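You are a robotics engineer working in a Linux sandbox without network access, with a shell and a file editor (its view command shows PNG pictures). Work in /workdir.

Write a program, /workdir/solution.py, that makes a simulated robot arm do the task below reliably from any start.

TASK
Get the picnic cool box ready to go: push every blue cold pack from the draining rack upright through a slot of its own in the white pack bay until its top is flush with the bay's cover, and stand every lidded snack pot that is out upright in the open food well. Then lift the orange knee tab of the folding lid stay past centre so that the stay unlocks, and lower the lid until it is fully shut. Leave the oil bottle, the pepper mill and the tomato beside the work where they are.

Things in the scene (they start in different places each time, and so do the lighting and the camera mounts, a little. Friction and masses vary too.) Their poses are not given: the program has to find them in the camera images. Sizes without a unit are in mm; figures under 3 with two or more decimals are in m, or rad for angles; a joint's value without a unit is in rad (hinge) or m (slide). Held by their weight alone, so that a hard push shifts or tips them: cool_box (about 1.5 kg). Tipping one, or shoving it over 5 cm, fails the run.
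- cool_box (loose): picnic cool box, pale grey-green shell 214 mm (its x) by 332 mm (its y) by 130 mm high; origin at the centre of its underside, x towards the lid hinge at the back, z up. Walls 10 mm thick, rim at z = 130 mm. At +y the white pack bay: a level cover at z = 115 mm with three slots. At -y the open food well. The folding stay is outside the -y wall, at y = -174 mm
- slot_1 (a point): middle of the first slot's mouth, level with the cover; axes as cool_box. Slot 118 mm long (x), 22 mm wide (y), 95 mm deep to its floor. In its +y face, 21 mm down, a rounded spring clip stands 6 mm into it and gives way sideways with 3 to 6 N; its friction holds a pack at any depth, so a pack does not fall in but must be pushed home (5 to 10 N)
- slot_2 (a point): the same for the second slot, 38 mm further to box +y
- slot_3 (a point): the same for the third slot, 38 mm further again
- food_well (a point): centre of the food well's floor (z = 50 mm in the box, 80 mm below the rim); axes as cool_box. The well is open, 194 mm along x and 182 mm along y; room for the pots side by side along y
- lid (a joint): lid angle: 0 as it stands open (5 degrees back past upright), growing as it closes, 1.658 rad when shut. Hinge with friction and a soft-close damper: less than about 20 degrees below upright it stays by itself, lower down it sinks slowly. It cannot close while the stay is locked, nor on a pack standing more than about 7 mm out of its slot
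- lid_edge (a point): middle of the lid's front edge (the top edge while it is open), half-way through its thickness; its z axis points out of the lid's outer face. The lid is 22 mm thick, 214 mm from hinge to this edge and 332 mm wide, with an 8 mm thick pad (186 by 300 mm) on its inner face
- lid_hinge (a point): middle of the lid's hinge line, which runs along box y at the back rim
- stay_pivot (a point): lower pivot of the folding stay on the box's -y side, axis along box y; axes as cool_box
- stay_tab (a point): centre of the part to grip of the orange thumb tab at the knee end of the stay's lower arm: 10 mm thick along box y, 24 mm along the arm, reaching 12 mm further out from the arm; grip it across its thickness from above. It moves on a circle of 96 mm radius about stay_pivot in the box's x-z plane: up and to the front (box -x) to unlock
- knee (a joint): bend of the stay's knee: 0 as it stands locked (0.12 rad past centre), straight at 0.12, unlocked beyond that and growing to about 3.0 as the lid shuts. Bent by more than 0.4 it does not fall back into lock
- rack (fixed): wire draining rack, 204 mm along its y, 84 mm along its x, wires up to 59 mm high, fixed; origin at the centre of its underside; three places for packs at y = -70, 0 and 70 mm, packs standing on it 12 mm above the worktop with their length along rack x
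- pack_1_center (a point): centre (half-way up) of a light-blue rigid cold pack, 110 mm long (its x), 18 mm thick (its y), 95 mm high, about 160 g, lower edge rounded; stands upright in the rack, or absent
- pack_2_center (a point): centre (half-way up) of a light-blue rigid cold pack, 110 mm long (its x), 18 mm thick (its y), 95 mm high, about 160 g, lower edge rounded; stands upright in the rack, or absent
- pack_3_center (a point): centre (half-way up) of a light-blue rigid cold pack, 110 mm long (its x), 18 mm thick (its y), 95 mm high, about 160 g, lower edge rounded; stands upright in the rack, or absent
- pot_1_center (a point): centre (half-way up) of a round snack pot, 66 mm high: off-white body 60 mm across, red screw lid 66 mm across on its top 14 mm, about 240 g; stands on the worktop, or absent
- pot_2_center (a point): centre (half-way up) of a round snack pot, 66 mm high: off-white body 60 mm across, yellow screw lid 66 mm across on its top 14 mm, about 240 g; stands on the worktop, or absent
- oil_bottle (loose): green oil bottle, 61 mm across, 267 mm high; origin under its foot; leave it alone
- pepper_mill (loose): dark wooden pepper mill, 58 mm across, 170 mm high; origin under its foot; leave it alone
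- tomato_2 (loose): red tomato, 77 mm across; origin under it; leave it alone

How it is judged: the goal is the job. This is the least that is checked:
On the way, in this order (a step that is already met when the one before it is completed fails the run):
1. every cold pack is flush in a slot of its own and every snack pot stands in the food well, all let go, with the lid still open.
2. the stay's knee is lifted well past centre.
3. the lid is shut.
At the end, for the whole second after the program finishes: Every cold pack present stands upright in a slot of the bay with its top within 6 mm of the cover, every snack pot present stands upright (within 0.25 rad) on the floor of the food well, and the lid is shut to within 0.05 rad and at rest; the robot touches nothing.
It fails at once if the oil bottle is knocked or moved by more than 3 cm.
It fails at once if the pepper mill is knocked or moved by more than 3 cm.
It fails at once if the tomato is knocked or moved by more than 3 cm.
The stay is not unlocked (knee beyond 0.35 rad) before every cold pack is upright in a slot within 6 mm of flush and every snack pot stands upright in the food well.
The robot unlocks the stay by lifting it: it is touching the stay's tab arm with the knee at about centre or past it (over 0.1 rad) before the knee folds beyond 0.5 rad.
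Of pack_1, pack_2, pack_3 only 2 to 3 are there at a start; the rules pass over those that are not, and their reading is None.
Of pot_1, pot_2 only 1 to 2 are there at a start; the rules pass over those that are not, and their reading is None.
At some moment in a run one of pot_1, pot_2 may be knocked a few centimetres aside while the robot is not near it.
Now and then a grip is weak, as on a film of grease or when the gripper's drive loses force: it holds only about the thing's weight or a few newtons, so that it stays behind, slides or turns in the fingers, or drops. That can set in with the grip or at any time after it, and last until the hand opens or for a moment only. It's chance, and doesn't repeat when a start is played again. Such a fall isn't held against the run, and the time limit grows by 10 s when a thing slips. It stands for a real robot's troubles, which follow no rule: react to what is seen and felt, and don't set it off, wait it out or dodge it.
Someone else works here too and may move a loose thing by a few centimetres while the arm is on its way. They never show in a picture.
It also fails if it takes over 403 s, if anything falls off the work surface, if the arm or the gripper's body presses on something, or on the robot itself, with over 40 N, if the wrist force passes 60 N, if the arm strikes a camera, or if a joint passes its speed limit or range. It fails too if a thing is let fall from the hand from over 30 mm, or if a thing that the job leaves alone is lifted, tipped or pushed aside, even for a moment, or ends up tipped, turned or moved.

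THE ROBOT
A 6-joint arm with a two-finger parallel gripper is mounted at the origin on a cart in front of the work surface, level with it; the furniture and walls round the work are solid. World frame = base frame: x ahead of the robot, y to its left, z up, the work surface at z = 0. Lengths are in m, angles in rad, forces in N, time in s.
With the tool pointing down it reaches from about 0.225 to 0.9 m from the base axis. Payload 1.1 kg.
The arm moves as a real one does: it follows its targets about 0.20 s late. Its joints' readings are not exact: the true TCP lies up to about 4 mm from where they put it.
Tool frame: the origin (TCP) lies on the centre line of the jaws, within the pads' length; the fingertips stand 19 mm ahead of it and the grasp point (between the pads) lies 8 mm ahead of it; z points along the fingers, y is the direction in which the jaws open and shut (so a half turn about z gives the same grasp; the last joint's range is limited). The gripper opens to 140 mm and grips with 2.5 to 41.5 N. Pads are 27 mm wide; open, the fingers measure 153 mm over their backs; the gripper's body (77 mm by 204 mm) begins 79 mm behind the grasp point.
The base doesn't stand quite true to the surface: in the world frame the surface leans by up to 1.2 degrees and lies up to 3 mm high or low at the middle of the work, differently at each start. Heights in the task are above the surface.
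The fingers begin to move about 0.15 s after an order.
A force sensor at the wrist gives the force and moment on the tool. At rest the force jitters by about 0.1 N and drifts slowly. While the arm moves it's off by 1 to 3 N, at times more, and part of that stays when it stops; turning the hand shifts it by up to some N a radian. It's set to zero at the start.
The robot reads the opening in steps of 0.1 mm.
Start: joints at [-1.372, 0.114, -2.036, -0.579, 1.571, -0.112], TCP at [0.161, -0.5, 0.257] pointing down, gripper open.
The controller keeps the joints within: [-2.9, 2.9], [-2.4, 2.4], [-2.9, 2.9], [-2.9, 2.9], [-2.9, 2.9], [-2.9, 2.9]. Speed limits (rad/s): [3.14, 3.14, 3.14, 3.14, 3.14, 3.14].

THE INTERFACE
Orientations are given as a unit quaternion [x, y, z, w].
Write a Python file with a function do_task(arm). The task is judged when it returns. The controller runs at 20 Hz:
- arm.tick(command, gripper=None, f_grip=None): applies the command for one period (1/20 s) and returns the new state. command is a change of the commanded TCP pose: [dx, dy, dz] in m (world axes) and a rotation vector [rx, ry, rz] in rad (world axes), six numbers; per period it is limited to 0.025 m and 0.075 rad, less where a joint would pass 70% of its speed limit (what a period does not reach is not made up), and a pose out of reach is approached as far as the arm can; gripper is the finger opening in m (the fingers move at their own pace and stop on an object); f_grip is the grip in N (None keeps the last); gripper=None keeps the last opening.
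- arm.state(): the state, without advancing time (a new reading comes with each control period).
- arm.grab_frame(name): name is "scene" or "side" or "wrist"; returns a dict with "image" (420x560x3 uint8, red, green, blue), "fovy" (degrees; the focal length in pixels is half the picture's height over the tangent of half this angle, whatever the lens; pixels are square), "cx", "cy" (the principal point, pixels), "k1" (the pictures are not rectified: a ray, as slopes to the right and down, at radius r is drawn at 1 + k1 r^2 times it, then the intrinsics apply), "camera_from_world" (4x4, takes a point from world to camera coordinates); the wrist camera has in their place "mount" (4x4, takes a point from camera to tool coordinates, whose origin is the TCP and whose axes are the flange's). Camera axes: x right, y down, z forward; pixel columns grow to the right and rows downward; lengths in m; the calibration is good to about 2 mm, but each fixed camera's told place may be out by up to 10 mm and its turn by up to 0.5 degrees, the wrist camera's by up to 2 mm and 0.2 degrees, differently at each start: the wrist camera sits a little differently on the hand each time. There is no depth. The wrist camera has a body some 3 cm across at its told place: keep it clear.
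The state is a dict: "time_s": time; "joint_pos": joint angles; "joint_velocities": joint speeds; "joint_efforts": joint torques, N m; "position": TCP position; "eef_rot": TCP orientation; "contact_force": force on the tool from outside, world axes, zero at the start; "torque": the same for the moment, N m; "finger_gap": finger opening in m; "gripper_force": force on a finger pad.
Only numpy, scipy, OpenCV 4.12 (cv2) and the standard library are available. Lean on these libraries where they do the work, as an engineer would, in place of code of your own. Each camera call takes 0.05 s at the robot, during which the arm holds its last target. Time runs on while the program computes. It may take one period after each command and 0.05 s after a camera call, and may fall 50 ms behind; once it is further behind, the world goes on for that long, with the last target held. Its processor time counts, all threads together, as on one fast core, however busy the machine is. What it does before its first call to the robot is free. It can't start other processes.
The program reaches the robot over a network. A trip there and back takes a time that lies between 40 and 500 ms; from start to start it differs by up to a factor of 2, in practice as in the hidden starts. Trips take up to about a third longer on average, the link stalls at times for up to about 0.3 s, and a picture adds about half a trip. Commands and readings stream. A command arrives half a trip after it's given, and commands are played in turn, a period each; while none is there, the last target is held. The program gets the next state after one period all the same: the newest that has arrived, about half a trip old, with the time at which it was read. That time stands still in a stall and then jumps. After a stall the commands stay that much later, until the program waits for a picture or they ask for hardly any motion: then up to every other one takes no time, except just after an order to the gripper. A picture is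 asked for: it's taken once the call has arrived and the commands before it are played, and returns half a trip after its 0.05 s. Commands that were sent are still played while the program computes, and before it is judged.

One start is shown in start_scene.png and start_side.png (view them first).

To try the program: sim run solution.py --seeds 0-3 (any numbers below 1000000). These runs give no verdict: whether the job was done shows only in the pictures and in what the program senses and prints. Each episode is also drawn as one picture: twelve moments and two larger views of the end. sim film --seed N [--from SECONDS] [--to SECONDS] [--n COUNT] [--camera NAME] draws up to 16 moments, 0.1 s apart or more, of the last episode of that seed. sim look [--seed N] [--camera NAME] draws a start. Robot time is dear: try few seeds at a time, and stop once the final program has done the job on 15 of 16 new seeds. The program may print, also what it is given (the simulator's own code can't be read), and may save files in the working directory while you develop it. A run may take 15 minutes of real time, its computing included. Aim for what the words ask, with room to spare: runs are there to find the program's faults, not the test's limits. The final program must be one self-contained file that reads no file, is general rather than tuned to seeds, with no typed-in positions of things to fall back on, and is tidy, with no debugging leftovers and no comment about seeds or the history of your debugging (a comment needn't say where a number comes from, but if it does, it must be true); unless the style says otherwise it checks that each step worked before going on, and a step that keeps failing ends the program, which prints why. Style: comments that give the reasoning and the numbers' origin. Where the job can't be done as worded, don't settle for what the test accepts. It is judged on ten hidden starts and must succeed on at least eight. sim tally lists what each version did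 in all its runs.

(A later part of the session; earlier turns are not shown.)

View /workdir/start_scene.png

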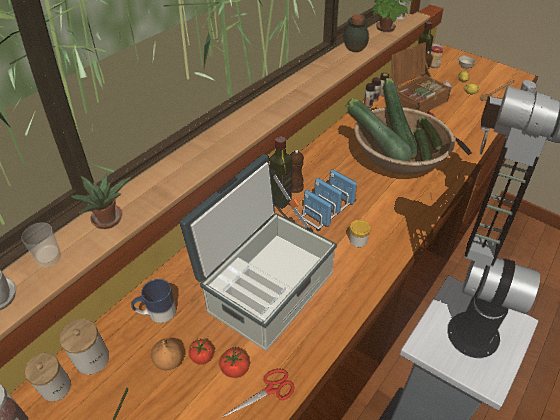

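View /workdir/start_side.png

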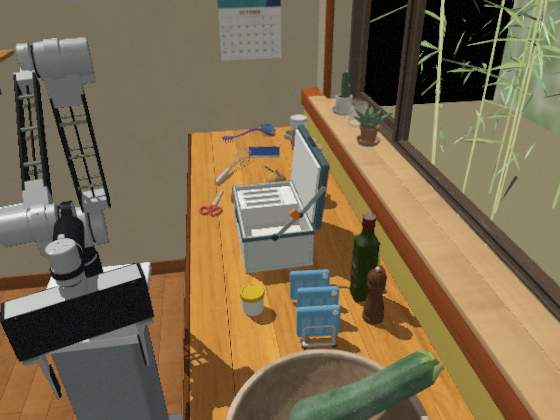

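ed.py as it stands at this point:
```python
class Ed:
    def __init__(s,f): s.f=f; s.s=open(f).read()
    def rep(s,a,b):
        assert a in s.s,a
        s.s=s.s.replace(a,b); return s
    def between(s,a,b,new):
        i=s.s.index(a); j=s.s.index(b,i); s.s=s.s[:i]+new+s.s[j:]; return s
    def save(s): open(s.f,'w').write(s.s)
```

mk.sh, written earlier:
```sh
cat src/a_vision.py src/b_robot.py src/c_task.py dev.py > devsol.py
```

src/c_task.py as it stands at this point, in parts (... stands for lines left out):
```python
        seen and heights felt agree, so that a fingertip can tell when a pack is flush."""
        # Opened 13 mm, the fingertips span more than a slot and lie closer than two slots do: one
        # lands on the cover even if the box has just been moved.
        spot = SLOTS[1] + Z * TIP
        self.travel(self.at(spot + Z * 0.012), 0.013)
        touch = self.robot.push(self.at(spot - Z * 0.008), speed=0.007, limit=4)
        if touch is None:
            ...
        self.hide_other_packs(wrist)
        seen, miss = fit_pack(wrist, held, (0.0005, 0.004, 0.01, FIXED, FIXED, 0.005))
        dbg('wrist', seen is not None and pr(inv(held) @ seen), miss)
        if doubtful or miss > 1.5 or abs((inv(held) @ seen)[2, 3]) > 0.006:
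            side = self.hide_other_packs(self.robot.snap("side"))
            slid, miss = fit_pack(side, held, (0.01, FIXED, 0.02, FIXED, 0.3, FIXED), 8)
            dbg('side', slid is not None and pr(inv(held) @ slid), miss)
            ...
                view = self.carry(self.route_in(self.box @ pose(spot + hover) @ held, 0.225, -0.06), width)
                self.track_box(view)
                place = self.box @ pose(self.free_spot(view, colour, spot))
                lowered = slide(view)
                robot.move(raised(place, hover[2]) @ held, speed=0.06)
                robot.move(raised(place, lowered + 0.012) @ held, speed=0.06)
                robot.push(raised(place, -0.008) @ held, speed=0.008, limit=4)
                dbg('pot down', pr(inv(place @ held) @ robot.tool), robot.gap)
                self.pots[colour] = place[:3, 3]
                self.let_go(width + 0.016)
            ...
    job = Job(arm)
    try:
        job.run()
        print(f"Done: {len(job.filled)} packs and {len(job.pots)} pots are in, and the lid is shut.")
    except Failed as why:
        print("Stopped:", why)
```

```bash
cd /workdir; python3 - <<'E'
from ed import Ed
e=Ed('src/c_task.py')
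e.between("                lowered = slide(view)","                dbg('pot down'",'''                # A last look from as high as it can have slid, then down by touch.
                view = self.carry([raised(place, h) @ held for h in (hover[2], GRIP_DEPTH)], width, 0.06)
                if robot.push(raised(place, slide(view) + 0.01) @ held, speed=0.02, limit=4) is None:
                    robot.push(raised(place, -0.008) @ held, speed=0.008, limit=4)
''')
e.rep("        spot = SLOTS[1] + Z * TIP\n","        spot = SLOTS[1] + Z * TIP - X * 0.018             # forward, to keep the camera off the lid\n")
e.rep('''        if doubtful or miss > 1.5 or abs((inv(held) @ seen)[2, 3]) > 0.006:
''','''        # A pack that has not moved reads 0 to 6 mm high in this fit.
        if doubtful or miss > 1.5 or not -0.003 < (inv(held) @ seen)[2, 3] < 0.009:
''')
e.rep('''print(f"Done: {len(job.filled)} packs and {len(job.pots)} pots are in, and the lid is shut.")''','''print(f"Done: {len(job.filled)} packs and {len(job.pots)} pot(s) are in, and the lid is shut.")''')
e.save()
E
cat >> mk.sh <<'E'
cat src/a_vision.py src/b_robot.py src/c_task.py | grep -vE "^\s*dbg\(" > solution.py
E
sh mk.sh; python3 -c "import solution"; awk 'length>115' solution.py; wc -l solution.py; sed -n '/^# ---- The job/,$p' solution.py
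```

```bash
cd /workdir; sed -n '1,/^# ---- Moving the arm/p' solution.py
```

```text
    score = -sum(cv2.matchTemplate(slope / strength, (ring * d / radius / ring.sum()).astype(np.float32), cv2.TM_CCORR)
                    for yaw in (0, ACROSS, -ACROSS) for tilt in (0, LEAN)), key=lambda T: self.room(T, 0.02, blocks))
            if tilt > 0.91 or tool[:3, 0] @ forward < np.cos(2.3) * np.linalg.norm(forward) * np.hypot(*tool[:2, 0]):
            robot.move(self.upright_at(slot, HOVER - 0.005) @ aimed, self.upright_at(slot, 0.008) @ aimed, speed=0.05)
                               key=lambda c: min(self.room(self.at(foot + Z * POT_GRIP_Z, c[0]), c[1], blocks), 0.012)
1371 solution.py
# ---- The job ----

LEAN = 0.2            # leaning the hand back keeps its camera off the bottle and the lid
ACROSS = np.pi / 2    # yaw with the jaws along box x and the camera towards +y
TRAVEL_Z = 0.27       # the fingertips pass 30 mm over the tab, whose top is at 220 mm
PACK_TRAVEL_Z = 0.315 # a hanging pack passes 15 mm over it, even if the box has been moved
TRAVEL_X = -0.04      # the hand's body, 109 mm to a corner, stays 35 mm off the lid at any yaw
GRIP_DEPTH = 0.035    # fingertips below a thing's top: for a pack, 10 mm over the rack's wires
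CARRY_GRIP = 25.0     # ten times a pot's weight, yet a jammed thing slides before the wrist's 60 N
TRIAL_LIFT = 0.018    # a grip is checked this high, well within the 30 mm that a thing may fall
HOVER = 0.03          # a pack that has slid to the fingertips still arrives above the cover
TRIES = 8             # actions on one thing before giving up

PACK_GRIP = hand((0, 0, PACK_HALF[2] - GRIP_DEPTH + TIP), 0, LEAN)      # tool in the pack's frame
POT_GRIP_Z = POT_HEIGHT - GRIP_DEPTH + TIP                              # TCP above the pot's foot
# Two pots side by side leave 15 mm to each other and to the walls. The first goes next to the bay,
# where the camera can see it while the second is brought in.
POT_SPOTS = [np.array([-0.025, y, FLOOR_Z]) for y in (-0.024, -0.106)]

# Deviations allowed to a fit: x, y, z, then turns about them. FIXED pins a freedom.
FIXED = 1e-5
SLIDING = (0.02, 0.02, FIXED, FIXED, FIXED, 0.1)


class Slipped(Exception):
    """The thing is not where the hand should have it; `where` is the place to look first."""

    def __init__(self, where):
        self.where = where


def pack_grips():
    """Every way to pinch a pack, as (tool in the pack's frame, width): along each of its axes, from
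    all sides in steps of 15 degrees."""
    for jaw, first, second in ((Y, X, Z), (X, Z, Y), (Z, X, Y)):
        for angle in np.arange(24) * np.pi / 12:
            ahead = np.cos(angle) * first + np.sin(angle) * second
            across = np.cross(jaw, ahead)
            if jaw is Y:                  # on the faces, GRIP_DEPTH in from the edge
                edge = 1 / np.max(np.abs(ahead) / PACK_HALF)
                places = [-ahead * (edge - GRIP_DEPTH + TIP)]
            elif abs(ahead[1]) > 0.6:     # on the rim, the pad's corner 2 mm short of the far face
                beyond = TIP * abs(ahead[1]) + PAD_HALF * abs(across[1]) - (PACK_HALF[1] - 0.002)
                # The pad's deepest corner is at the middle of the rim or 22 mm to one side.
                corner = TIP * ahead + PAD_HALF * across * np.sign(across[1] * ahead[1])
                places = [first * (off - corner @ first) - Y * np.sign(ahead[1]) * beyond
                          for off in (-0.022, 0, 0.022)]
            else:
                continue
            for place in places:
                for flip in (1, -1):
                    axes = Rotation.from_matrix(np.column_stack([flip * across, flip * jaw, ahead]))
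                    yield pose(place, axes), 2 * PACK_HALF @ jaw


def on_rim(width):
    """Whether a grip of this width is on a pack's rim rather than on its faces."""
    return width > 2 * PACK_HALF[1]


class Job:
    """Poses are kept in the world frame, but planned in the box's, which lies on the worktop."""

    def __init__(self, arm):
        self.robot = Robot(arm)
        self.box = self.mount = self.rack = None
        self.racked = []                  # poses of the packs still to be fetched
        self.filled = []                  # numbers of the slots with a pack pushed home
        self.pots = {}                    # colour -> foot, where last seen

    # -- Places and routes --

    def at(self, position, yaw=0.0, tilt=0.0):
        return self.box @ hand(position, yaw, tilt)

    def local(self, T):
        return inv(self.box) @ T

    def overhead(self, point, height, yaw=0.0):
        """Tool pose with the camera at `height` above a point of the box's frame, which is then
        also in line with the jaws (the camera sits 10 mm to one side of them)."""
        camera = apply(hand((0, 0, 0), yaw, LEAN), self.mount * (1, 0, 1))
        return self.at(np.r_[point[:2], height] - camera, yaw, LEAN)

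    def route(self, start, goal, height=TRAVEL_Z):
        """Up, along a lane in front of the lid, the stay and the bottle, and down again."""
        ends = self.local(start), self.local(goal)
        turns = [rotation_of(inv(hand((0, 0, 0))) @ T).as_rotvec() for T in ends]
        big_turn = np.linalg.norm(turns[0] - turns[1]) > 0.6
        if np.linalg.norm((ends[0] - ends[1])[:2, 3]) < 0.09 and not big_turn:
            return [raised(start, max(0, (goal - start)[2, 3])), raised(goal, max(0, (start - goal)[2, 3])), goal]
        ups = [raised(T, max(0, height - T[2, 3])) for T in ends]
        lane = [pose(X * min(0, TRAVEL_X - T[0, 3])) @ T for T in ups]
        # Turning by way of the mean of the two turns from straight ahead never winds the last joint up.
        between = hand((lane[0] + lane[1])[:3, 3] / 2) @ pose(rotation=Rotation.from_rotvec(np.mean(turns, 0)))
        return [self.box @ T for T in (ups[0], lane[0], between, lane[1], ups[1])] + [goal]

    def route_in(self, goal, height, crossing_x):
        """As route(), but a load from outside crosses the wall at `crossing_x`, in front of the tab,
        and then makes for the goal's line, where a fall would leave it clear of the front wall."""
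        way = self.route(self.robot.target, goal, height)
        if self.local(self.robot.target)[1, 3] < STAY_Y - 0.04:
            places = (crossing_x, -0.04), (crossing_x, 0.02), (self.local(goal)[0, 3], 0.06)
            way[2:-2] = [pose(apply(self.box, (x, STAY_Y + dy, height)), rotation_of(goal)) for x, dy in places]
        return way

    def travel(self, goal, opening):
        """Take the empty hand to a pose, the fingers moving once it is clear of things."""
        way = self.route(self.robot.target, goal)
        self.robot.move(way[0])
        self.robot.order(opening)
        self.robot.move(*way[1:])
        self.robot.await_fingers()

    def look_down(self, point, height, yaw=0.0, opening=WIDE):
        self.travel(self.overhead(point, height, yaw), opening)
        view = self.robot.look()
        self.robot.resync()
        return view

    def obstacles(self, but=None):
        box, wall = self.box, 0.013       # 10 mm and the trim
        inner_x, inner_y = (-INNER_X, INNER_X), (-INNER_Y, INNER_Y)
        outer_x, outer_y = (-INNER_X - wall, INNER_X + wall), (-INNER_Y - wall, INNER_Y + wall)
        blocks = [block(box, (-1, 1), (-1, 1), (-1, 0)),
                  block(box, inner_x, inner_y, (0, FLOOR_Z)),
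                  block(box, inner_x, (BAY_Y, INNER_Y), (0, COVER_Z)),
                  block(box @ pose(HINGE, turn(Y, LID_SHUT - np.pi / 2)), (-0.008, 0.1), outer_y, (0, LID_LENGTH)),
                  block(box @ pose(PIVOT, turn(Y, -0.82)), (-0.01, 0.22), (-0.006, 0.006), (-0.015, 0.02))]
        for side in (0, 1):
            blocks += [block(box, sorted((inner_x[side], outer_x[side])), outer_y, (0, RIM_Z + 0.002)),
                       block(box, outer_x, sorted((inner_y[side], outer_y[side])), (0, RIM_Z + 0.002))]
        # The rack (with two packs its middle is known to 35 mm only). What stands behind and beyond
        # it, and past the box's other end, is not located: the hand keeps out of those zones.
        blocks += [block(self.rack, (-0.042, 0.042), (-0.125, 0.125), (0, 0.059)),
                   block(self.rack, (0.075, 1), (-1, 0.25), (0, 0.27)),
                   block(self.rack, (-1, 1), (-1, -0.19), (0, 0.14)),
                   block(box, (-1, 1), (outer_y[1], 1), (0, 0.1))]
        blocks += [(inv(pack), PACK_HALF) for pack in self.racked]
        across = (-POT_LID_R, POT_LID_R)
        return blocks + [block(pose(foot, rotation_of(box)), across, across, (0, POT_HEIGHT))
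                         for colour, foot in self.pots.items() if colour != but]

    def room(self, tool, opening, blocks, heights=(0, 0.025, 0.06)):
        """Least distance from the hand to anything as it comes straight down to a pose."""
        centres, radii = hand_spheres(tool, opening, self.mount)
        return min(clearance(centres + Z * h, radii, blocks) for h in heights)

    # -- Finding things --

    def survey(self):
        """Find everything roughly in the fixed cameras, then the box and packs in the wrist's."""
        robot = self.robot
        fixed = [robot.snap("scene"), robot.snap("side")]
        wrist = robot.snap("wrist")
        self.mount = apply(inv(wrist.tool), wrist.origin)
        area, half = pose(X * np.mean(REACH)), (np.ptp(REACH) / 2, 0.6)
        robot.move(raised(robot.target, 0.07))
        for view in fixed:
            self.box = search_box(view, area, *half, 0.5)
            view = self.look_down((0, -0.02), 0.49)
            self.box, matched = fit_box(view, search_box(view, self.box, 0.05, 0.05, 0.15),
                                        (0.01, 0.01, 0.01, 0.03, 0.03, 0.05))
            if matched > 0.6:
                break
        else:
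            raise Failed("the cool box was not found")
        self.calibrate_height()
        self.view_box()
        self.calibrate_side()

        for colour in LID_TINT:
            for view in fixed:
                foot, score = find_lid(view, colour, area, *half)
                if score > 0.5 and on_white_body(view, apply(area, foot)):
                    self.pots[colour] = apply(area, foot)
                    break
        if not self.pots:
            raise Failed("no snack pot was found")

        # Other things are blue too, but only the packs are so in both pictures at their height.
        points = apply(area, grid(*[np.arange(-h, h, 0.004) for h in half], 0.08))
        both = np.all([v.sample(v.blue(), points) > 0.5 for v in fixed], axis=0)
        patches = blobs(cv2.morphologyEx(both.astype(np.uint8), cv2.MORPH_CLOSE, np.ones((15, 15))), 50)
        if not patches:
            raise Failed("no cold packs were found")
        self.find_racked(apply(inv(self.box), points[max(patches, key=np.sum) > 0].mean(0)))

    def calibrate_height(self):
        """Touch the cover. The camera's place on the hand is some mm out, and this makes heights
        seen and heights felt agree, so that a fingertip can tell when a pack is flush."""
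        # Opened 13 mm, the fingertips span more than a slot and lie closer than two slots do: one
        # lands on the cover even if the box has just been moved.
        spot = SLOTS[1] + Z * TIP - X * 0.018             # forward, to keep the camera off the lid
        self.travel(self.at(spot + Z * 0.012), 0.013)
        touch = self.robot.push(self.at(spot - Z * 0.008), speed=0.007, limit=4)
        if touch is None:
            raise Failed("the bay's cover was not felt where it was seen")
        error = self.local(touch)[2, 3] - spot[2]
        self.box = raised(self.box, error)
        self.robot.camera_shift["wrist"] -= Z * error     # the tool's z points down

    def calibrate_side(self):
        """Correct the side camera's place, some 20 mm out at the box, by the locked tab."""
        tab = find_tab(self.robot.snap("side"), self.box, TAB_SEEN, 0.04)
        if tab is None:
            raise Failed("the stay's tab is not in sight")
        self.robot.camera_shift["side"] += self.box[:3, :3] @ (TAB_SEEN - tab)

    def find_racked(self, near):
        view = self.look_down(near, 0.44)
        for mask in blobs(view.blue(), 1200):             # a pack's top alone covers 3500 px from here
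            top = view.on_plane(cv2.findNonZero(mask), self.box, PACK_RACK_Z + PACK_HALF[2] - PACK_EDGE)
            (centre,), axes = cv2.PCACompute(top[:, :2], None)
            guess = self.box @ pose((*centre, PACK_RACK_Z), turn(Z, np.arctan(axes[0, 1] / axes[0, 0])))
            self.racked.append(fit_outlines([outline(view, mask)], guess, SLIDING)[0])
        self.racked.sort(key=lambda pack: -self.local(pack)[1, 3])      # none is carried over another
        if not 2 <= len(self.racked) <= len(SLOTS):
            raise Failed(f"{len(self.racked)} packs were seen in the rack")
        self.rack = self.racked[0] @ pose(-Z * PACK_RACK_Z)
        self.rack[:3, 3] += np.mean(self.racked, axis=0)[:3, 3] - self.racked[0][:3, 3]

    def track_box(self, view):
        """Follow the box, which the clips or someone else may have shifted. Returns how far."""
        box, matched = fit_box(view, self.box, SLIDING)
        if matched < 0.8:
            box, matched = max((box, matched), fit_box(view, search_box(view, self.box, 0.06, 0.06, 0.2), SLIDING),
                               key=lambda fit: fit[1])
        if matched < 0.4:
            raise Failed("the cool box was lost from sight")
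        moved, self.box = np.linalg.norm(self.local(box)[:3, 3]), box
        return moved

    def view_box(self):
        view = self.look_down((0, -0.02), 0.49)
        self.track_box(view)
        return view

    def search_places(self, first):
        """Where to look for a fallen thing: where it left the hand, then all along the way."""
        first, rack = apply(inv(self.box), first), self.local(self.rack)[:3, 3]
        return [(min(x, 0.03), y) for x, y in (first[:2], (0, 0), (-0.08, rack[1] / 2), (-0.08, rack[1]))]

    def hide_other_packs(self, view):
        for pack in self.racked:
            view.cover(apply(pack, PACK_CORNERS))
        for k in self.filled:
            view.cover(apply(self.box, SLOTS[k] + CORNERS * (*SLOT_HALF, 0)))
        return view

    def find_pack(self, near):
        """Full pose of the one pack that is neither waiting in the rack nor pushed home."""
        def loose_blue(view):
            parts = [b for b in blobs(self.hide_other_packs(view).blue(), 150)
                     if (view.on_plane(middle(b), self.box, 0.06)[0, :2] < (0.2, 0.22)).all()]
            if sum(b.sum() for b in parts) < 1000:
                return None
            # Rack wires may cut the blue into pieces; a pack's diagonal is under 200 px from here.
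            main = middle(max(parts, key=np.sum))
            return sum(b for b in parts if np.linalg.norm(middle(b) - main) < 100)

        self.view_box()
        for place in self.search_places(near):
            view = self.look_down(place, 0.47)
< truncated lines 271-498 >
...     flat = [on_cover @ pose(rotation=turn(X, a)) @ h for a in (ACROSS, -ACROSS) for h in half_turns]

        def strain(tool, opening):
            """Lower is better; infinite for a pose that tilts over 52 degrees, winds the last joint
            more than 2.3 rad of its 2.9, or collides."""
            tilt, forward = np.pi - lean_of(tool), tool[:3, 3] * (1, 1, 0)
            if tilt > 0.91 or tool[:3, 0] @ forward < np.cos(2.3) * np.linalg.norm(forward) * np.hypot(*tool[:2, 0]):
                return np.inf
            room = self.room(tool, opening, blocks)
            return np.inf if room < -0.003 else 0.004 * tilt ** 2 - min(room, 0.006)

        picks = [(strain(pack @ grip, width + play), grip, width) for grip, width in pack_grips()]
        for upright in (True, False):
            options = []
            for cost, grip, width in (p for p in picks if np.isfinite(p[0])):
                depth = self.entry_depth(grip)
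                if upright and depth < 0.032:             # it has to get past the clip, 21 mm down
                    continue
                for goal in [self.upright_at(slot, -depth) @ h for h in half_turns] if upright else flat:
                    # Gripped far from its centre, a lying pack would twist in the fingers.
                    lever = np.linalg.norm((pack @ grip @ pose(Z * TIP) - pack)[:2, 3])
                    options.append((cost + strain(goal @ grip, width + 0.012) + 0.05 * lever, grip, width, goal))
            for cost, grip, width, goal in sorted(options, key=lambda o: o[0]):
                lane = self.route(pack @ grip, goal @ grip, PACK_TRAVEL_Z)[:-1]
                if np.isfinite(cost) and all(self.room(T, width, blocks, (0,)) > 0 for T in lane):
                    return grip, width, width + play, goal, upright
        return None

    def seen_grip(self, wrist, grip, doubtful):
        """The face grip as it really is. The wrist camera, which also measures the slot, gives the
        pack's place across it and shows whether it has moved in the fingers; if it has, or the
        grip is `doubtful`, the side camera shows how it has slid and turned."""
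        held = wrist.tool @ inv(grip)
        self.hide_other_packs(wrist)
        seen, miss = fit_pack(wrist, held, (0.0005, 0.004, 0.01, FIXED, FIXED, 0.005))
        # A pack that has not moved reads 0 to 6 mm high in this fit.
        if doubtful or miss > 1.5 or not -0.003 < (inv(held) @ seen)[2, 3] < 0.009:
            side = self.hide_other_packs(self.robot.snap("side"))
            slid, miss = fit_pack(side, held, (0.01, FIXED, 0.02, FIXED, 0.3, FIXED), 8)
            if miss < 1.0:                # good to about 3 mm and 0.03 rad
                held = slid
            seen, miss = fit_pack(wrist, held, (0.003, 0.004, 0.003, FIXED, 0.02, 0.005))
            return inv(seen if miss < 2 else held) @ wrist.tool
        return pose(-Y * (inv(held) @ seen)[1, 3]) @ grip

    def insert(self, grip, width, slot):
        """Take the held pack over the slot and in as far as the fingers allow; returns its pose."""
        robot = self.robot
        hover = self.upright_at(slot, HOVER) @ grip
        if grip is PACK_GRIP:
            way = self.route_in(hover, PACK_TRAVEL_Z, TRAVEL_X)
        else:
            way = self.route(robot.target, hover, PACK_TRAVEL_Z)
        caught = None
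        for aim in (0, 0.003, -0.003, 0.006, -0.006, 0):  # if it catches, it tries beside that
            view = self.carry(way, width)
            if not on_rim(width):         # held by the rim it hides the slots, but the box was just seen
                if self.track_box(view) > 0.01:
                    view = self.carry([self.upright_at(slot, HOVER) @ grip], width, 0.1)
                    self.track_box(view)
                grip = self.seen_grip(view, grip, caught is not None)
            aimed = pose(Y * aim) @ grip
            robot.move(self.upright_at(slot, HOVER - 0.005) @ aimed, self.upright_at(slot, 0.008) @ aimed, speed=0.05)
            caught = robot.push(self.upright_at(slot, -0.011) @ aimed, speed=0.01, limit=8)
            self.check_held(width)
            if caught is None:
                break
            way = [self.upright_at(slot, HOVER) @ grip]
        else:
            raise Failed("a pack catches on the mouth of its slot")
        # The clip presses the pack against the -y face, 2 mm off centre: going along spares the box.
        depth = min(self.entry_depth(grip), 0.05)
        robot.push(self.upright_at(slot, -depth) @ pose(-Y * 0.002) @ grip, speed=0.02, limit=16)
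        expected = robot.tool @ inv(grip)
        self.let_go(width + 0.012)
        view = self.look_down(SLOTS[slot], 0.39, opening=0.06)
        self.track_box(view)
        # The top's apparent length tells its height, to about 2 mm.
        pack, miss = fit_pack(self.hide_other_packs(view), expected, (0.003, 0.003, 0.03, 0.02, 0.02, 0.02))
        if miss > 2 or self.slot_under(pack) != slot:
            raise Slipped(expected[:3, 3])
        return pack

    def press_home(self, pack, slot):
        """Push with the closed fingertips; flush means that they stop level with the cover."""
        flush = self.at(SLOTS[slot] + Z * TIP - Y * 0.002)
        proud = self.local(pack)[2, 3] + PACK_HALF[2] - COVER_Z
        self.travel(raised(flush, proud + 0.012), 0)
        # The clip takes 10 N at most; ending 3 mm below the cover limits the last push to about 20 N.
        self.robot.push(raised(flush, -0.003), speed=0.02, limit=18)
        self.robot.settle()
        left = (self.robot.tool - flush)[2, 3]
        self.robot.move(raised(self.robot.target, 0.02), speed=0.06)
        return abs(left) < 0.003

    # -- Pots --

    def stow_pot(self, colour, spot):
        robot, width = self.robot, 2 * POT_LID_R - 0.001          # the pads' ribs take up 1 mm
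        held = pose(Z * POT_GRIP_Z) @ hand((0, 0, 0), ACROSS)     # tool in the pot's frame

        def slide(view):
            """How far the pot has slid down in the fingers, by its lid's apparent size."""
            drops = np.arange(0, GRIP_DEPTH, 0.003)
            scores = [find_lid(view, colour, view.tool @ inv(held) @ pose(-Z * d), 0.012, 0.012)[1] for d in drops]
            return drops[np.argmax(scores)] if max(scores) > 0.3 else GRIP_DEPTH

        for _ in range(TRIES):
            self.find_pot(colour)
            foot = apply(inv(self.box), self.pots[colour])
            if self.in_well(self.pots[colour]) and self.leaves_room(colour):
                return
            blocks = self.obstacles(but=colour)
            yaw, opening = max(((ACROSS + d, o) for d in np.arange(-2.4, 0.5, 0.2) for o in (0.1, 0.08)),
                               key=lambda c: min(self.room(self.at(foot + Z * POT_GRIP_Z, c[0]), c[1], blocks), 0.012)
                               - 0.002 * abs(c[0] - ACROSS) + 0.2 * c[1])
            if self.pick_up(self.at(foot + Z * POT_GRIP_Z, yaw), width, opening,
                            lambda view: slide(view) < TRIAL_LIFT * 0.6) is None:
                continue
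            try:
                # To have less far to fall it stays low, its foot at 175 mm and the fingers 40 mm
                # in front of the tab, and it hovers 10 mm over the rim.
                hover = Z * (RIM_Z + 0.01 - FLOOR_Z)
                view = self.carry(self.route_in(self.box @ pose(spot + hover) @ held, 0.225, -0.06), width)
                self.track_box(view)
                place = self.box @ pose(self.free_spot(view, colour, spot))
                # A last look from as high as it can have slid, then down by touch.
                view = self.carry([raised(place, h) @ held for h in (hover[2], GRIP_DEPTH)], width, 0.06)
                if robot.push(raised(place, slide(view) + 0.01) @ held, speed=0.02, limit=4) is None:
                    robot.push(raised(place, -0.008) @ held, speed=0.008, limit=4)
                self.pots[colour] = place[:3, 3]
                self.let_go(width + 0.016)
            except Slipped as slip:
                self.pots[colour] = slip.where
        raise Failed(f"the {colour} pot could not be stood in the well")

    def spot_room(self, spot, others):
        """Least gap from a pot at `spot`, and the open fingers at its sides, to the other pots."""
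        outline = spot + np.outer([-0.022, 0, 0.022], X)  # three discs cover the pot and the fingers
        return min([np.linalg.norm((outline - apply(inv(self.box), foot))[:, :2], axis=1).min() - 2 * POT_LID_R
                    for foot in others], default=np.inf)

    def free_spot(self, view, colour, spot):
        """The planned spot, or the roomiest if the other pot has come to stand near it."""
        others = [c for c in self.pots if c != colour and self.in_well(self.pots[c])]
        for other in others:
            self.see_pot(view, other)
        feet = [self.pots[c] for c in others]
        if self.spot_room(spot, feet) > 0.008:
            return spot
        # These keep a pot 7 mm off the end walls and the hand's body 10 mm off the lid.
        spots = [np.array([x, y, FLOOR_Z]) for x in (-0.038, -0.012) for y in (-0.116, -0.014)]
        spot = max(spots, key=lambda s: self.spot_room(s, feet))
        if self.spot_room(spot, feet) < 0:
            raise Failed("the first pot has moved and leaves no room for the second")
        return spot

    def leaves_room(self, colour):
        """Whether a pot in the well can stay there, or is in the way of one still to come."""
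        waiting = any(not self.in_well(foot) for foot in self.pots.values())
        return not waiting or max(self.spot_room(s, [self.pots[colour]]) for s in POT_SPOTS) > 0.008

    # -- The stay and the lid --

    def check_packed(self):
        view = self.view_box()
        for slot in self.filled:
            top = apply(self.box, SLOTS[slot] + np.outer(np.linspace(-0.04, 0.04, 20), X) - Y * 0.002)
            if view.sample(view.blue(), top).mean() < 0.6:
                raise Failed(f"slot {slot + 1} does not show its pack")
        return [c for c in self.pots if not (self.see_pot(view, c) and self.in_well(self.pots[c]))]

    def tab_swing(self):
        """How far the tab has swung from its locked place, by the side camera (0 if not seen)."""
        middle_of_swing = PIVOT + turn(Y, -0.35).apply(TAB_SEEN - PIVOT)
        tab = find_tab(self.robot.snap("side"), self.box, middle_of_swing, 0.055)
        if tab is None:
            return 0.0
        (x, _, z), (x0, _, z0) = tab - PIVOT, TAB_SEEN - PIVOT
        return np.arctan2(z, x) - np.arctan2(z0, x0)

    def on_tab(self, angle, back=0.0):
        """The hand gripping the tab and turning with it, or drawn back from there."""
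        # The circle is drawn in by 3 mm over the swing, so that errors press on the box, not lift it.
        radius = TAB_RADIUS - 0.0055 * (angle - TAB_LOCKED)
        place = PIVOT + radius * np.array([np.cos(angle), 0, np.sin(angle)])
        return self.at(place, 0, LEAN + angle - TAB_LOCKED) @ pose(-Z * (GRASP + back))

    def unlock_stay(self):
        """Swing the tab 0.55 rad, which by the measured linkage bends the knee 0.9 rad; 0.4 rad of
        swing (knee 0.7) is accepted, well beyond the 0.4 from which it stays unlocked."""
        robot, swung = self.robot, 0.0
        self.calibrate_side()
        for _ in range(4):
            angle = TAB_LOCKED + swung
            self.travel(self.on_tab(angle, 0.06), 0.04)
            self.track_box(robot.look())
            robot.move(self.on_tab(angle, 0.05), speed=0.05)
            if robot.push(self.on_tab(angle), speed=0.025, limit=5) is None:
                # The stay needs about 2 N, but 10 N would lift this side of the box. The pivot is
                # known to a few mm only, so the grip is light enough for the tab to slide instead.
                robot.fingers(0, 4)
                if abs(robot.gap - TAB_THICK) < 0.003:
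                    robot.push(*map(self.on_tab, np.linspace(angle, TAB_LOCKED + 0.55, 12)), speed=0.012, limit=12)
                robot.fingers(0.04)
            robot.move(robot.target @ pose(-Z * 0.06), speed=0.1)
            self.view_box()
            swung = self.tab_swing()
            if swung > 0.4:
                return
            swung *= swung > 0.1          # less than that is noise: it has fallen back into lock
        raise Failed("the stay did not unlock")

    def on_lid(self, angle, off=0.0):
        """The upright hand with its fingertips `off` from the lid's outer face, 30 mm from its edge."""
        rise = LID_SHUT - angle
        along, out = np.array([-np.cos(rise), 0, np.sin(rise)]), np.array([np.sin(rise), 0, np.cos(rise)])
        return self.at(HINGE + along * (LID_LENGTH - 0.03) + out * (LID_THICK + off) + (PAD_HALF, 0, TIP))

    def shut_lid(self):
        """Draw the lid over from behind until its damper takes it down, and feel that it is shut."""
        robot = self.robot
        behind = self.on_lid(0, 0.012)
        robot.order(0.02)
        robot.move(self.at((TRAVEL_X, 0, behind[2, 3] + 0.07)), raised(behind, 0.07), speed=0.25)
        # Drawing the lid takes under 1 N; 7 N at its top would tip the box.
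        if (robot.push(behind, speed=0.03, limit=5) is not None
                or robot.push(*map(self.on_lid, np.arange(0.1, 0.95, 0.1)), speed=0.035, limit=4.5) is not None):
            robot.move(robot.target @ pose((0.01, 0, 0)), raised(robot.target, 0.1), speed=0.1)
            raise Failed("the lid does not give way")
        robot.move(*[self.on_lid(a, 0.005) for a in np.arange(1.0, LID_SHUT - 0.1, 0.1)], speed=0.04)
        shut = self.on_lid(LID_SHUT)
        for _ in range(4):
            robot.push(raised(shut, -0.006), speed=0.008, limit=6)
            robot.settle()
            gap = (robot.tool - shut)[2, 3]
            robot.move(raised(robot.target, 0.004), speed=0.03)
            if abs(gap) < 0.004:          # 0.025 rad at this distance from the hinge
                return robot.move(raised(shut, 0.1), speed=0.15)
        robot.move(raised(robot.target, 0.1), speed=0.15)
        raise Failed(f"the lid stays {gap * 1000:.0f} mm open")

    def run(self):
        self.survey()
        while self.racked:
            self.stow_pack(self.racked.pop(0), min(set(range(len(SLOTS))) - set(self.filled)))
        for _ in range(3):
            nearest_first = sorted(self.pots, key=lambda c: -apply(inv(self.box), self.pots[c])[1])
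            for colour, spot in zip(nearest_first, POT_SPOTS):
                self.stow_pot(colour, spot)
            if not self.check_packed():
                break
        else:
            raise Failed("not every pot stands in the well")
        self.unlock_stay()
        self.shut_lid()
        self.robot.settle()


def do_task(arm):
    job = Job(arm)
    try:
        job.run()
        print(f"Done: {len(job.filled)} packs and {len(job.pots)} pot(s) are in, and the lid is shut.")
    except Failed as why:
        print("Stopped:", why)
```

```text
"""Pack the cool box, unlock its stay and shut its lid."""
import cv2
import numpy as np
from scipy.ndimage import map_coordinates, uniform_filter1d
from scipy.optimize import least_squares
from scipy.spatial.transform import Rotation, Slerp

# ---- Dimensions (m, rad). "Given": from the task text. "Measured": from wrist pictures. ----

# Cool box, in its own frame. Given:
RIM_Z, COVER_Z, FLOOR_Z = 0.130, 0.115, 0.050
INNER_X, INNER_Y = 0.097, 0.156           # half sizes inside the 10 mm walls
BAY_Y = 0.026                             # the 182 mm well ends here
SLOT_HALF = (0.059, 0.011)
HINGE = np.array([0.107, 0.0, RIM_Z])
LID_LENGTH, LID_THICK, LID_SHUT = 0.214, 0.022, 1.658
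STAY_Y, TAB_RADIUS, TAB_THICK = -0.174, 0.096, 0.010
# Measured (the 38 mm pitch of the slots is given):
SLOTS = [np.array([-0.012, 0.051 + 0.038 * k, COVER_Z]) for k in range(3)]
PIVOT = np.array([-0.015, STAY_Y, 0.126])
TAB_LOCKED = 0.96                         # the tab's bearing from the pivot, above box +x
TAB_SEEN = np.array([0.046, STAY_Y, 0.199])       # middle of all its orange, in the side camera

# Packs and pots. Given:
PACK_HALF = np.array([0.055, 0.009, 0.0475])
PACK_RACK_Z = 0.012 + PACK_HALF[2]        # height of a pack's centre in the rack
POT_HEIGHT, POT_BODY_R, POT_LID_R, POT_LID_H = 0.066, 0.030, 0.033, 0.014
# Measured: the blue outline, its edge radius, and the white cap by one top corner.
PACK_SEEN, PACK_EDGE = np.array([0.0542, 0.009, 0.047]), 0.008
PACK_CAP = np.array([0.044, 0.009, 0.035])

# Gripper, in the tool frame. Given:
TIP, GRASP, PAD_HALF, WIDE = 0.019, 0.008, 0.0135, 0.140
BODY_HALF_X, BODY_HALF_Y, BODY_Z = 0.0385, 0.102, -0.071
REACH = (0.225, 0.9)

X, Y, Z = np.eye(3)


class Failed(Exception):
    """A step that could not be made to work; the message says why."""


# ---- Rigid transforms, as 4x4 matrices ----

def pose(position=(0, 0, 0), rotation=None):
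    T = np.eye(4)
    T[:3, 3] = position
    if rotation is not None:
        T[:3, :3] = rotation.as_matrix()
    return T


def turn(axis, angle):
    return Rotation.from_rotvec(axis * angle)


def rotation_of(T):
    return Rotation.from_matrix(T[:3, :3])


def apply(T, points):
    return np.asarray(points) @ T[:3, :3].T + T[:3, 3]


inv = np.linalg.inv


def nudged(T, step):
    """T moved by step[:3] and turned by the rotation vector step[3:], in its own axes."""
    return T @ pose(step[:3], Rotation.from_rotvec(step[3:]))


def raised(T, height):
    return pose(Z * height) @ T


def hand(position, yaw=0.0, tilt=0.0):
    """Tool pose pointing down; at yaw 0 the jaws move along y and the camera is at +x.
    A positive tilt leans the hand back, away from its camera side, about the jaw axis."""
    return pose(position, turn(Z, yaw) * turn(Y, -tilt) * turn(X, np.pi))


def yaw_of(T):
    return np.arctan2(T[1, 0], T[0, 0])


def lean_of(T):
    """Angle between a frame's z axis and its parent's."""
    return np.arccos(np.clip(T[2, 2], -1, 1))


# ---- Pictures ----

class View:
    """One picture with its calibration; `hidden` marks what the hand covers."""

    def __init__(self, frame, tool, gap, shift=(0, 0, 0)):
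        self.image = frame["image"]
        self.size = self.image.shape[:2]
        self.focal = self.size[0] / 2 / np.tan(np.radians(frame["fovy"]) / 2)
        self.centre = np.array([frame["cx"], frame["cy"]])
        self.k1 = frame["k1"]
        self.tool, self.on_wrist = tool, "mount" in frame
        if self.on_wrist:                 # `shift` corrects the camera's told place
            self.pose = tool @ pose(shift) @ frame["mount"]
        else:
            self.pose = pose(shift) @ inv(frame["camera_from_world"])
        self.origin = self.pose[:3, 3]
        self.from_world = inv(self.pose)
        self.known = np.zeros(self.size, np.uint8)
        self.hidden = np.ones(self.size, np.uint8)
        self.hidden[2:-2, 2:-2] = 0
        if self.on_wrist:
            self.hidden[372:] = 1         # the gripper's body begins at row 385 to 400
        # The fingers taper from 7 mm at the tip; all has 2 mm added for the mount's error.
        for side in (-1, 1):
            finger = [(x, side * (gap / 2 + y), z) for x in (-0.016, 0.016)
                      for z, back in ((TIP + 0.002, 0.009), (-0.07, 0.015)) for y in (-0.002, back)]
            carriage = [(x, side * (gap / 2 + y), z) for x in (-0.016, 0.016)
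                        for z in (-0.066, -0.07) for y in (-0.002, 0.04)]
            for part in (finger, carriage):
                self.hidden |= self.silhouette(apply(tool, part))

    def project(self, points):
        c = apply(self.from_world, points)
        slope = c[..., :2] / np.maximum(c[..., 2:], 1e-3)
        # The distortion law folds back far outside the picture, so it is capped there.
        r2 = np.minimum((slope ** 2).sum(-1, keepdims=True), 1.0)
        return self.centre + self.focal * slope * (1 + self.k1 * r2)

    def rays(self, pixels):
        slope = (np.asarray(pixels, float).reshape(-1, 1, 2) - self.centre) / self.focal
        slope = cv2.undistortPoints(slope, np.eye(3), np.array([self.k1, 0, 0, 0]))[:, 0]
        return np.c_[slope, np.ones(len(slope))] @ self.pose[:3, :3].T

    def on_plane(self, pixels, frame, level, axis=2):
        """Where the pixels' rays meet a coordinate plane of `frame`, in that frame."""
        origin, rays = apply(inv(frame), self.origin), self.rays(pixels) @ frame[:3, :3]
        return origin + rays * ((level - origin[axis]) / rays[:, axis:axis + 1])

    def silhouette(self, points):
        mask = np.zeros(self.size, np.uint8)
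        corners = np.clip(self.project(points), -5000, 5000).round().astype(np.int32)
        return cv2.fillConvexPoly(mask, cv2.convexHull(corners), 1)

    def sample(self, channel, points):
        """A picture channel at world points; 0 outside the picture."""
        uv = self.project(points)
        return map_coordinates(channel, [uv[..., 1], uv[..., 0]], output=np.float32, order=1)

    def cover(self, points):
        """Leave out a known thing: what lies behind its outline is treated as not seen."""
        outline = cv2.dilate(self.silhouette(points), np.ones((5, 5)))
        self.hidden |= outline
        self.known |= outline

    def channels(self):
        return cv2.split(cv2.GaussianBlur(self.image.astype(np.float32), (0, 0), 0.7))

    def blue(self):
        """Mask of the packs' blue, by ratios so that shade does not matter. The box's teal trim
        is greener, and darker than a pack is where it looks as green (in full light)."""
        r, g, b = self.channels()
        least = 0.15 * b + 6 if self.on_wrist else 0.07 * b + 2       # the fixed cameras are paler
        mask = (b - r > least) & ((b - g > 0.27 * (b - r)) | (b > 160)) & (self.known == 0)
        return cv2.morphologyEx(mask.astype(np.uint8), cv2.MORPH_OPEN, np.ones((3, 3)))

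    def lid_tint(self, colour):
        """Nearness of each pixel's hue to red or yellow: about 0.5 on wood, 0 on grey."""
        r, g, b = self.channels()
        vivid = np.clip((r - b) / (0.5 * r + 10), 0, 1)
        return vivid * (r - g if colour == "red" else np.minimum(g, 2 * r - g) - b) / (np.abs(r - b) + 5)

    def orange(self):
        """Mask of the tab's orange, which is redder than the wood."""
        r, g, b = self.channels()
        mask = (r - b > 0.5 * r) & (r > 70) & (np.abs((g - b) / (np.abs(r - b) + 1) - 0.38) < 0.15)
        return cv2.morphologyEx(mask.astype(np.uint8), cv2.MORPH_OPEN, np.ones((3, 3)))

    def greyness(self):
        """Near 1 on white and grey, under 0.5 on wood and on coloured things."""
        channels = np.array(self.channels())
        return channels.min(0) / (channels.max(0) + 10)


def blobs(mask, min_area):
    count, labels, stats, _ = cv2.connectedComponentsWithStats(mask)
    return [(labels == k).astype(np.uint8) for k in range(1, count)
            if stats[k, cv2.CC_STAT_AREA] >= min_area]


def middle(mask):
    return np.argwhere(mask).mean(0)[::-1]


def grid(xs, ys, z):
    x, y = np.meshgrid(xs, ys)
    return np.dstack([x, y, np.full_like(x, z)])


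# ---- Finding the box: its white cover and floor against the darker slots and walls ----

def box_edges():
    """Points about 3 mm apart on those edges, with normals from the white to the dark side."""
    rectangles = [(s[0] - SLOT_HALF[0], s[0] + SLOT_HALF[0], s[1] - SLOT_HALF[1],
                   s[1] + SLOT_HALF[1], COVER_Z, -1) for s in SLOTS]
    rectangles += [(-INNER_X, INNER_X, BAY_Y, INNER_Y, COVER_Z, 1),
                   (-INNER_X, INNER_X, -INNER_Y, BAY_Y, FLOOR_Z, 1)]
    rows = []
    for x0, x1, y0, y1, z, sign in rectangles:
        for x in np.arange(x0 + 0.004, x1 - 0.003, 0.003):
            rows += [(x, y0, z, 0, -sign, 0), (x, y1, z, 0, sign, 0)]
        for y in np.arange(y0 + 0.004, y1 - 0.003, 0.003):
            rows += [(x0, y, z, -sign, 0, 0), (x1, y, z, sign, 0, 0)]
    return np.hsplit(np.array(rows), 2)


EDGE_POINTS, EDGE_NORMALS = box_edges()
AT_WALL = (EDGE_POINTS[:, 2] == FLOOR_Z) | (np.abs(EDGE_POINTS[:, :2]) == (INNER_X, INNER_Y)).any(1)


def whiteness(view):
    """The darkest channel: high on white only, low on wood, packs and grey alike."""
    return cv2.GaussianBlur(view.image.min(2).astype(np.float32), (0, 0), 0.7)


def search_box(view, frame, half_x, half_y, half_yaw):
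    """Best match of the box's edges within a range round `frame`, good to a few mm.
    The picture is rectified onto the cover's and the floor's plane and its gradients there are
    correlated with the edge normals, so no first guess is needed within the range."""
    cell, half = 0.002, 100               # the template's 100 cells cover the box's half diagonal
    nx, ny = round(half_x / cell), round(half_y / cell)
    xs, ys = np.arange(-nx - half, nx + half + 1) * cell, np.arange(-ny - half, ny + half + 1) * cell
    white, layers = whiteness(view), []
    for z in (COVER_Z, FLOOR_Z):
        points = apply(frame, grid(xs, ys, z))
        flat = cv2.GaussianBlur(view.sample(white, points), (0, 0), 1.0)
        clear = cv2.erode(view.sample(1 - view.hidden, points), np.ones((5, 5)))
        for axis, slope in enumerate(np.gradient(flat)[::-1]):
            layers.append((z, axis, -np.tanh(slope / 15) * clear))
    best = (-np.inf, None)
    for yaw in np.arange(-half_yaw, half_yaw + 1e-6, 0.025):
        spin = turn(Z, yaw)
        cells = np.round(spin.apply(EDGE_POINTS)[:, :2] / cell).astype(int) + half
        normals, score = spin.apply(EDGE_NORMALS), 0
        for z, axis, layer in layers:
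            template, here = np.zeros((2 * half + 1,) * 2, np.float32), EDGE_POINTS[:, 2] == z
            template[cells[here, 1], cells[here, 0]] = normals[here, axis]
            score = score + cv2.matchTemplate(layer, template, cv2.TM_CCORR)
        _, top, _, (col, row) = cv2.minMaxLoc(score)
        if top > best[0]:
            best = (top, frame @ pose(((col - nx) * cell, (row - ny) * cell, 0), spin))
    return best[1]


def visible_edges(view, box):
    """Which edge points the walls and the bay leave in sight, with something dark beside them."""
    eye = apply(inv(box), view.origin)

    def crossing(z):
        return EDGE_POINTS + (eye - EDGE_POINTS) * (z - EDGE_POINTS[:, 2:]) / (eye[2] - EDGE_POINTS[:, 2:])

    seen = (np.abs(crossing(RIM_Z)[:, :2]) < (INNER_X - 0.001, INNER_Y - 0.001)).all(1)
    seen &= (EDGE_POINTS[:, 2] == COVER_Z) | (crossing(COVER_Z)[:, 1] < BAY_Y - 0.002)
    return seen & ((EDGE_POINTS[:, 1] != BAY_Y) | (eye[1] < BAY_Y - 0.02))


def fit_box(view, box, spread):
    """Refine the box's pose on its edges; `spread` is the prior's deviation for each of the six
    freedoms. Returns the pose and the share of the edges in sight that were matched."""
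    prior, step, spread = box, np.zeros(6), np.array(spread)
    white = whiteness(view)
    # Edges next to the fingers, a pack or a pot's lid belong to those, not to the box.
    coloured = (view.greyness() < 0.45) & (view.image.max(2) > 90)
    clear = 1 - cv2.dilate(view.hidden | coloured, np.ones((7, 7)))
    for reach in (10, 5, 2.5):            # pixels searched to either side of each edge
        points, normals = apply(box, EDGE_POINTS), EDGE_NORMALS @ box[:3, :3].T
        uv = view.project(points)
        along = view.project(points + 1e-3 * np.cross(normals, box[:3, 2])) - uv
        across = along[:, ::-1] * (1, -1) / (np.linalg.norm(along, axis=1, keepdims=True) + 1e-9)
        across *= np.sign((across * (view.project(points + 1e-3 * normals) - uv)).sum(1))[:, None]
        offsets = np.arange(-reach - 1, reach + 1.1, 0.25)
        line = uv[:, None] + across[:, None] * offsets[:, None]
        profile = map_coordinates(white, [line[..., 1], line[..., 0]], order=1)
        drop = profile[:, :-8] - profile[:, 8:]           # over 2 px
        # A wall often casts a narrow shadow whose edge is the stronger one. Its own foot is the
        # step that ends darkest, so steps are weighed by that to choose, then placed unweighted.
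        darkest = (drop / (profile[:, :-8] + 10) / (profile[:, 8:] + 10) ** 1.5).argmax(1)
        near = np.abs(np.arange(drop.shape[1]) - darkest[:, None]) <= 5
        drop = np.where(near | ~AT_WALL[:, None], drop, 0)
        peak = drop.argmax(1)
        seen = visible_edges(view, box) & (view.sample(clear, points) > 0.99)
        ok = seen & (drop.max(1) > 12) & (peak > 0) & (peak < drop.shape[1] - 1)
        found, scale = uv + across * offsets[peak + 4, None], reach / 4

        def misses(s):
            return ((view.project(apply(nudged(prior, s), EDGE_POINTS)) - found) * across).sum(1)[ok]

        def residuals(s):
            miss = misses(s) / scale      # outliers (shadows, clips) saturate; the prior does not
            return np.r_[scale * np.sign(miss) * np.sqrt(np.log1p(miss ** 2)), s / spread]

        step = least_squares(residuals, step, x_scale=spread, max_nfev=15).x
        box = nudged(prior, step)
    return box, (np.abs(misses(step)) < 1.2).sum() / max(seen.sum(), 100)


# ---- Finding packs: a rounded box fitted to the outline of their blue ----

def pack_support(normals):
    """How far a pack reaches from its centre along unit directions (a box with rounded edges)."""
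    return np.abs(normals) @ (PACK_SEEN - PACK_EDGE) + PACK_EDGE


CORNERS = np.array([(x, y, z) for x in (-1, 1) for y in (-1, 1) for z in (-1, 1)])
PACK_CORNERS = CORNERS * PACK_HALF


def outline(view, mask):
    """Planes through the camera that touch the masked thing, one for each side of the mask's
    convex hull: (view, outward normals, weights, which sides are only where the view is cut)."""
    hull = cv2.convexHull(cv2.findNonZero(mask))
    hull = cv2.approxPolyDP(hull, 0.6, True)[:, 0]
    after = np.roll(hull, -1, axis=0)
    normals = np.cross(view.rays(hull), view.rays(after))
    normals /= np.linalg.norm(normals, axis=1, keepdims=True) + 1e-12
    normals *= -np.sign(normals @ view.rays(middle(mask))[0])[:, None]
    along = np.linspace(hull, after, 9).round().astype(int)
    cut = cv2.dilate(view.hidden, np.ones((5, 5)))[along[..., 1], along[..., 0]].mean(0) > 0.5
    return view, normals, np.sqrt(np.linalg.norm(after - hull, axis=1) / 10), cut


def fit_outlines(outlines, guess, spread):
    """Pose at which a pack touches the planes of its outlines, and the mean miss in pixels.
    `spread` is the deviation allowed from the guess in each of its six freedoms."""
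    weight = np.concatenate([o[2] for o in outlines])
    # A seventh unknown: the mask stops about 1 px short of the outline, depending on the background.
    spread = np.r_[spread, 0.5]

    def misses(s):
        T, out = nudged(guess, s[:6]), []
        for view, normals, _, cut in outlines:
            offset = T[:3, 3] - view.origin
            beyond = normals @ offset + pack_support(normals @ T[:3, :3])
            beyond = beyond * view.focal / np.linalg.norm(offset) - 1 - s[6]
            out.append(np.where(cut, np.minimum(beyond, 0), beyond))
        return np.concatenate(out)

    def residuals(s):
        miss = misses(s)
        return np.r_[weight * miss / (1 + miss ** 2) ** 0.25, s / spread]

    step = least_squares(residuals, np.zeros(7), x_scale=spread, max_nfev=25).x
    return nudged(guess, step[:6]), np.average(np.abs(misses(step)), weights=weight ** 2)


def fit_pack(view, guess, spread, margin=12):
    """A pack's pose from the blue that lies mostly within `margin` pixels of where it is
    expected, and the fit's miss in pixels; (None, inf) if there is none."""
    zone = cv2.dilate(view.silhouette(apply(guess, PACK_CORNERS)), np.ones((2 * margin + 1,) * 2))
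    parts = [b for b in blobs(view.blue(), 25) if (b & zone).sum() > 0.5 * b.sum()]
    if sum(b.sum() for b in parts) < 200:
        return None, np.inf
    return fit_outlines([outline(view, sum(parts))], guess, spread)


def sunk(pack, box):
    """How far a pack would reach into the worktop, the well's floor or the bay's cover."""
    x, y, z = apply(inv(box) @ pack, CORNERS * (PACK_HALF - PACK_EDGE)).T
    inside = (np.abs(x) < INNER_X) & (np.abs(y) < INNER_Y)
    ground = inside * np.where(y > BAY_Y, COVER_Z, FLOOR_Z)
    if lean_of(inv(box) @ pack) < 0.3 or lean_of(inv(box) @ pack) > np.pi - 0.3:
        ground = np.minimum(ground, 0.02 + (y < BAY_Y) * FLOOR_Z)     # it may stand in a slot
    return max(0.0, (ground + PACK_EDGE - z).max())


def fit_fallen_pack(sightings, box):
    """Pose of a pack lying anyhow, from (view, mask) pairs taken from different places."""
    # Start where the rays through the masks' middles meet, from a spread of orientations.
    rays = [v.rays(middle(mask))[0] for v, mask in sightings]
    off_ray = [np.eye(3) - np.outer(r, r) / (r @ r) for r in rays]
    centre = np.linalg.solve(sum(off_ray), sum(m @ v.origin for m, (v, _) in zip(off_ray, sightings)))
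    view, mask = sightings[0]
    shadow = view.on_plane(cv2.findNonZero(mask), np.eye(4), centre[2])[:, :2]
    yaw = np.radians(cv2.minAreaRect(shadow.astype(np.float32))[2])
    outlines, spread = [outline(*s) for s in sightings], np.array([0.05] * 3 + [1.0] * 3)
    starts = [turn(Z, yaw + side) * turn(X, lean) * turn(Y, spin) for side in (0, np.pi / 2)
              for lean in (0, -0.8, 0.8, np.pi / 2) for spin in (0, np.pi / 2)]
    # A partly hidden outline fits several poses; each 5 mm into solid ground counts as 1 px of miss.
    pack, miss = min((fit_outlines(outlines, pose(centre, r), spread) for r in starts),
                     key=lambda fit: fit[1] + sunk(fit[0], box) / 0.005)

    # The outline is the same either way up. The cap marks the top: a spot that is not blue with blue
    # beside it. Where it cannot be seen, as on a pack standing in a slot, up is up.
    def top_marked(T):
        score = T[2, 2]
        for view, _ in sightings:
            cap = PACK_CAP * (1, np.sign(apply(inv(T), view.origin)[1]), 1) + CORNERS * (0.003, 0, 0.003)
            blue = view.blue()
            score += ((1 - view.sample(blue | view.hidden, apply(T, cap))).mean()
                      * view.sample(blue, apply(T, cap - X * 0.018)).mean())
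        return score

    return max((pack @ pose(rotation=turn(axis, np.pi)) for axis in (0 * X, X, Y, Z)), key=top_marked), miss


# ---- Finding pots: the round edge of the lid ----

LID_TINT = {"red": 0.72, "yellow": 0.58}      # just under the dullest tint seen on each lid


def find_lid(view, colour, frame, half_x, half_y):
    """Best place for an upright pot on the x-y plane of `frame`, within a range round its origin.
    Bright wood is as yellow as a shaded lid, so no threshold will do: the picture is rectified onto
    the lid's plane and searched for a ring where the tint steps down outwards.
    Returns the pot's foot in `frame` and the share of the ring that shows such a step."""
    cell = max(0.001, 0.7 * np.linalg.norm(view.origin - frame[:3, 3]) / view.focal)
    half = int(POT_LID_R / cell) + 4
    nx, ny = round(half_x / cell), round(half_y / cell)
    xs, ys = np.arange(-nx - half, nx + half + 1) * cell, np.arange(-ny - half, ny + half + 1) * cell
    points = apply(frame, grid(xs, ys, POT_HEIGHT - 0.004))
    tint = cv2.GaussianBlur(view.sample(view.lid_tint(colour), points), (0, 0), 1.0)
    slopes = np.gradient(tint)[::-1]
    strength = np.hypot(*slopes) + 0.012
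    dx, dy = np.meshgrid(*[np.arange(-half, half + 1, dtype=np.float32)] * 2)
    radius = np.hypot(dx, dy) + 1e-6
    ring = np.exp(-0.5 * (radius - POT_LID_R / cell) ** 2)
    score = -sum(cv2.matchTemplate(slope / strength, (ring * d / radius / ring.sum()).astype(np.float32), cv2.TM_CCORR)
                 for slope, d in zip(slopes, (dx, dy)))
    # The disc inside must have the colour too: this rules out shadows and the other pot.
    disc = (radius < 0.8 * POT_LID_R / cell).astype(np.float32)
    filled = cv2.matchTemplate((tint > LID_TINT[colour]).astype(np.float32), disc / disc.sum(), cv2.TM_CCORR)
    _, top, _, (col, row) = cv2.minMaxLoc(score * filled ** 2)
    return np.array([(col - nx) * cell, (row - ny) * cell, 0.0]), top


def on_white_body(view, foot):
    """Whether a pot's off-white body shows under its lid, as it does under no tomato or lemon."""
    towards = (view.origin - foot) * (1, 1, 0)
    front = foot + POT_BODY_R * towards / np.linalg.norm(towards) + np.outer([0.02, 0.03, 0.04], Z)
    return np.median(view.sample(view.greyness(), front)) > 0.58


# ---- Finding the stay's tab ----

def find_tab(view, box, expected, within):
    """Middle of the tab in the box's frame: the orange blob of its size nearest to `expected`, or
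    None. The side camera sees it face on, against the box's pale inside."""
    places = []
    for blob in blobs(view.orange(), 15):
        points = view.on_plane(cv2.findNonZero(blob), box, STAY_Y, axis=1)
        if np.ptp(points, axis=0).max() < 0.05 and np.linalg.norm(points.mean(0) - expected) < within:
            places.append(points.mean(0))
    return min(places, key=lambda p: np.linalg.norm(p - expected), default=None)


# ---- Moving the arm ----
```

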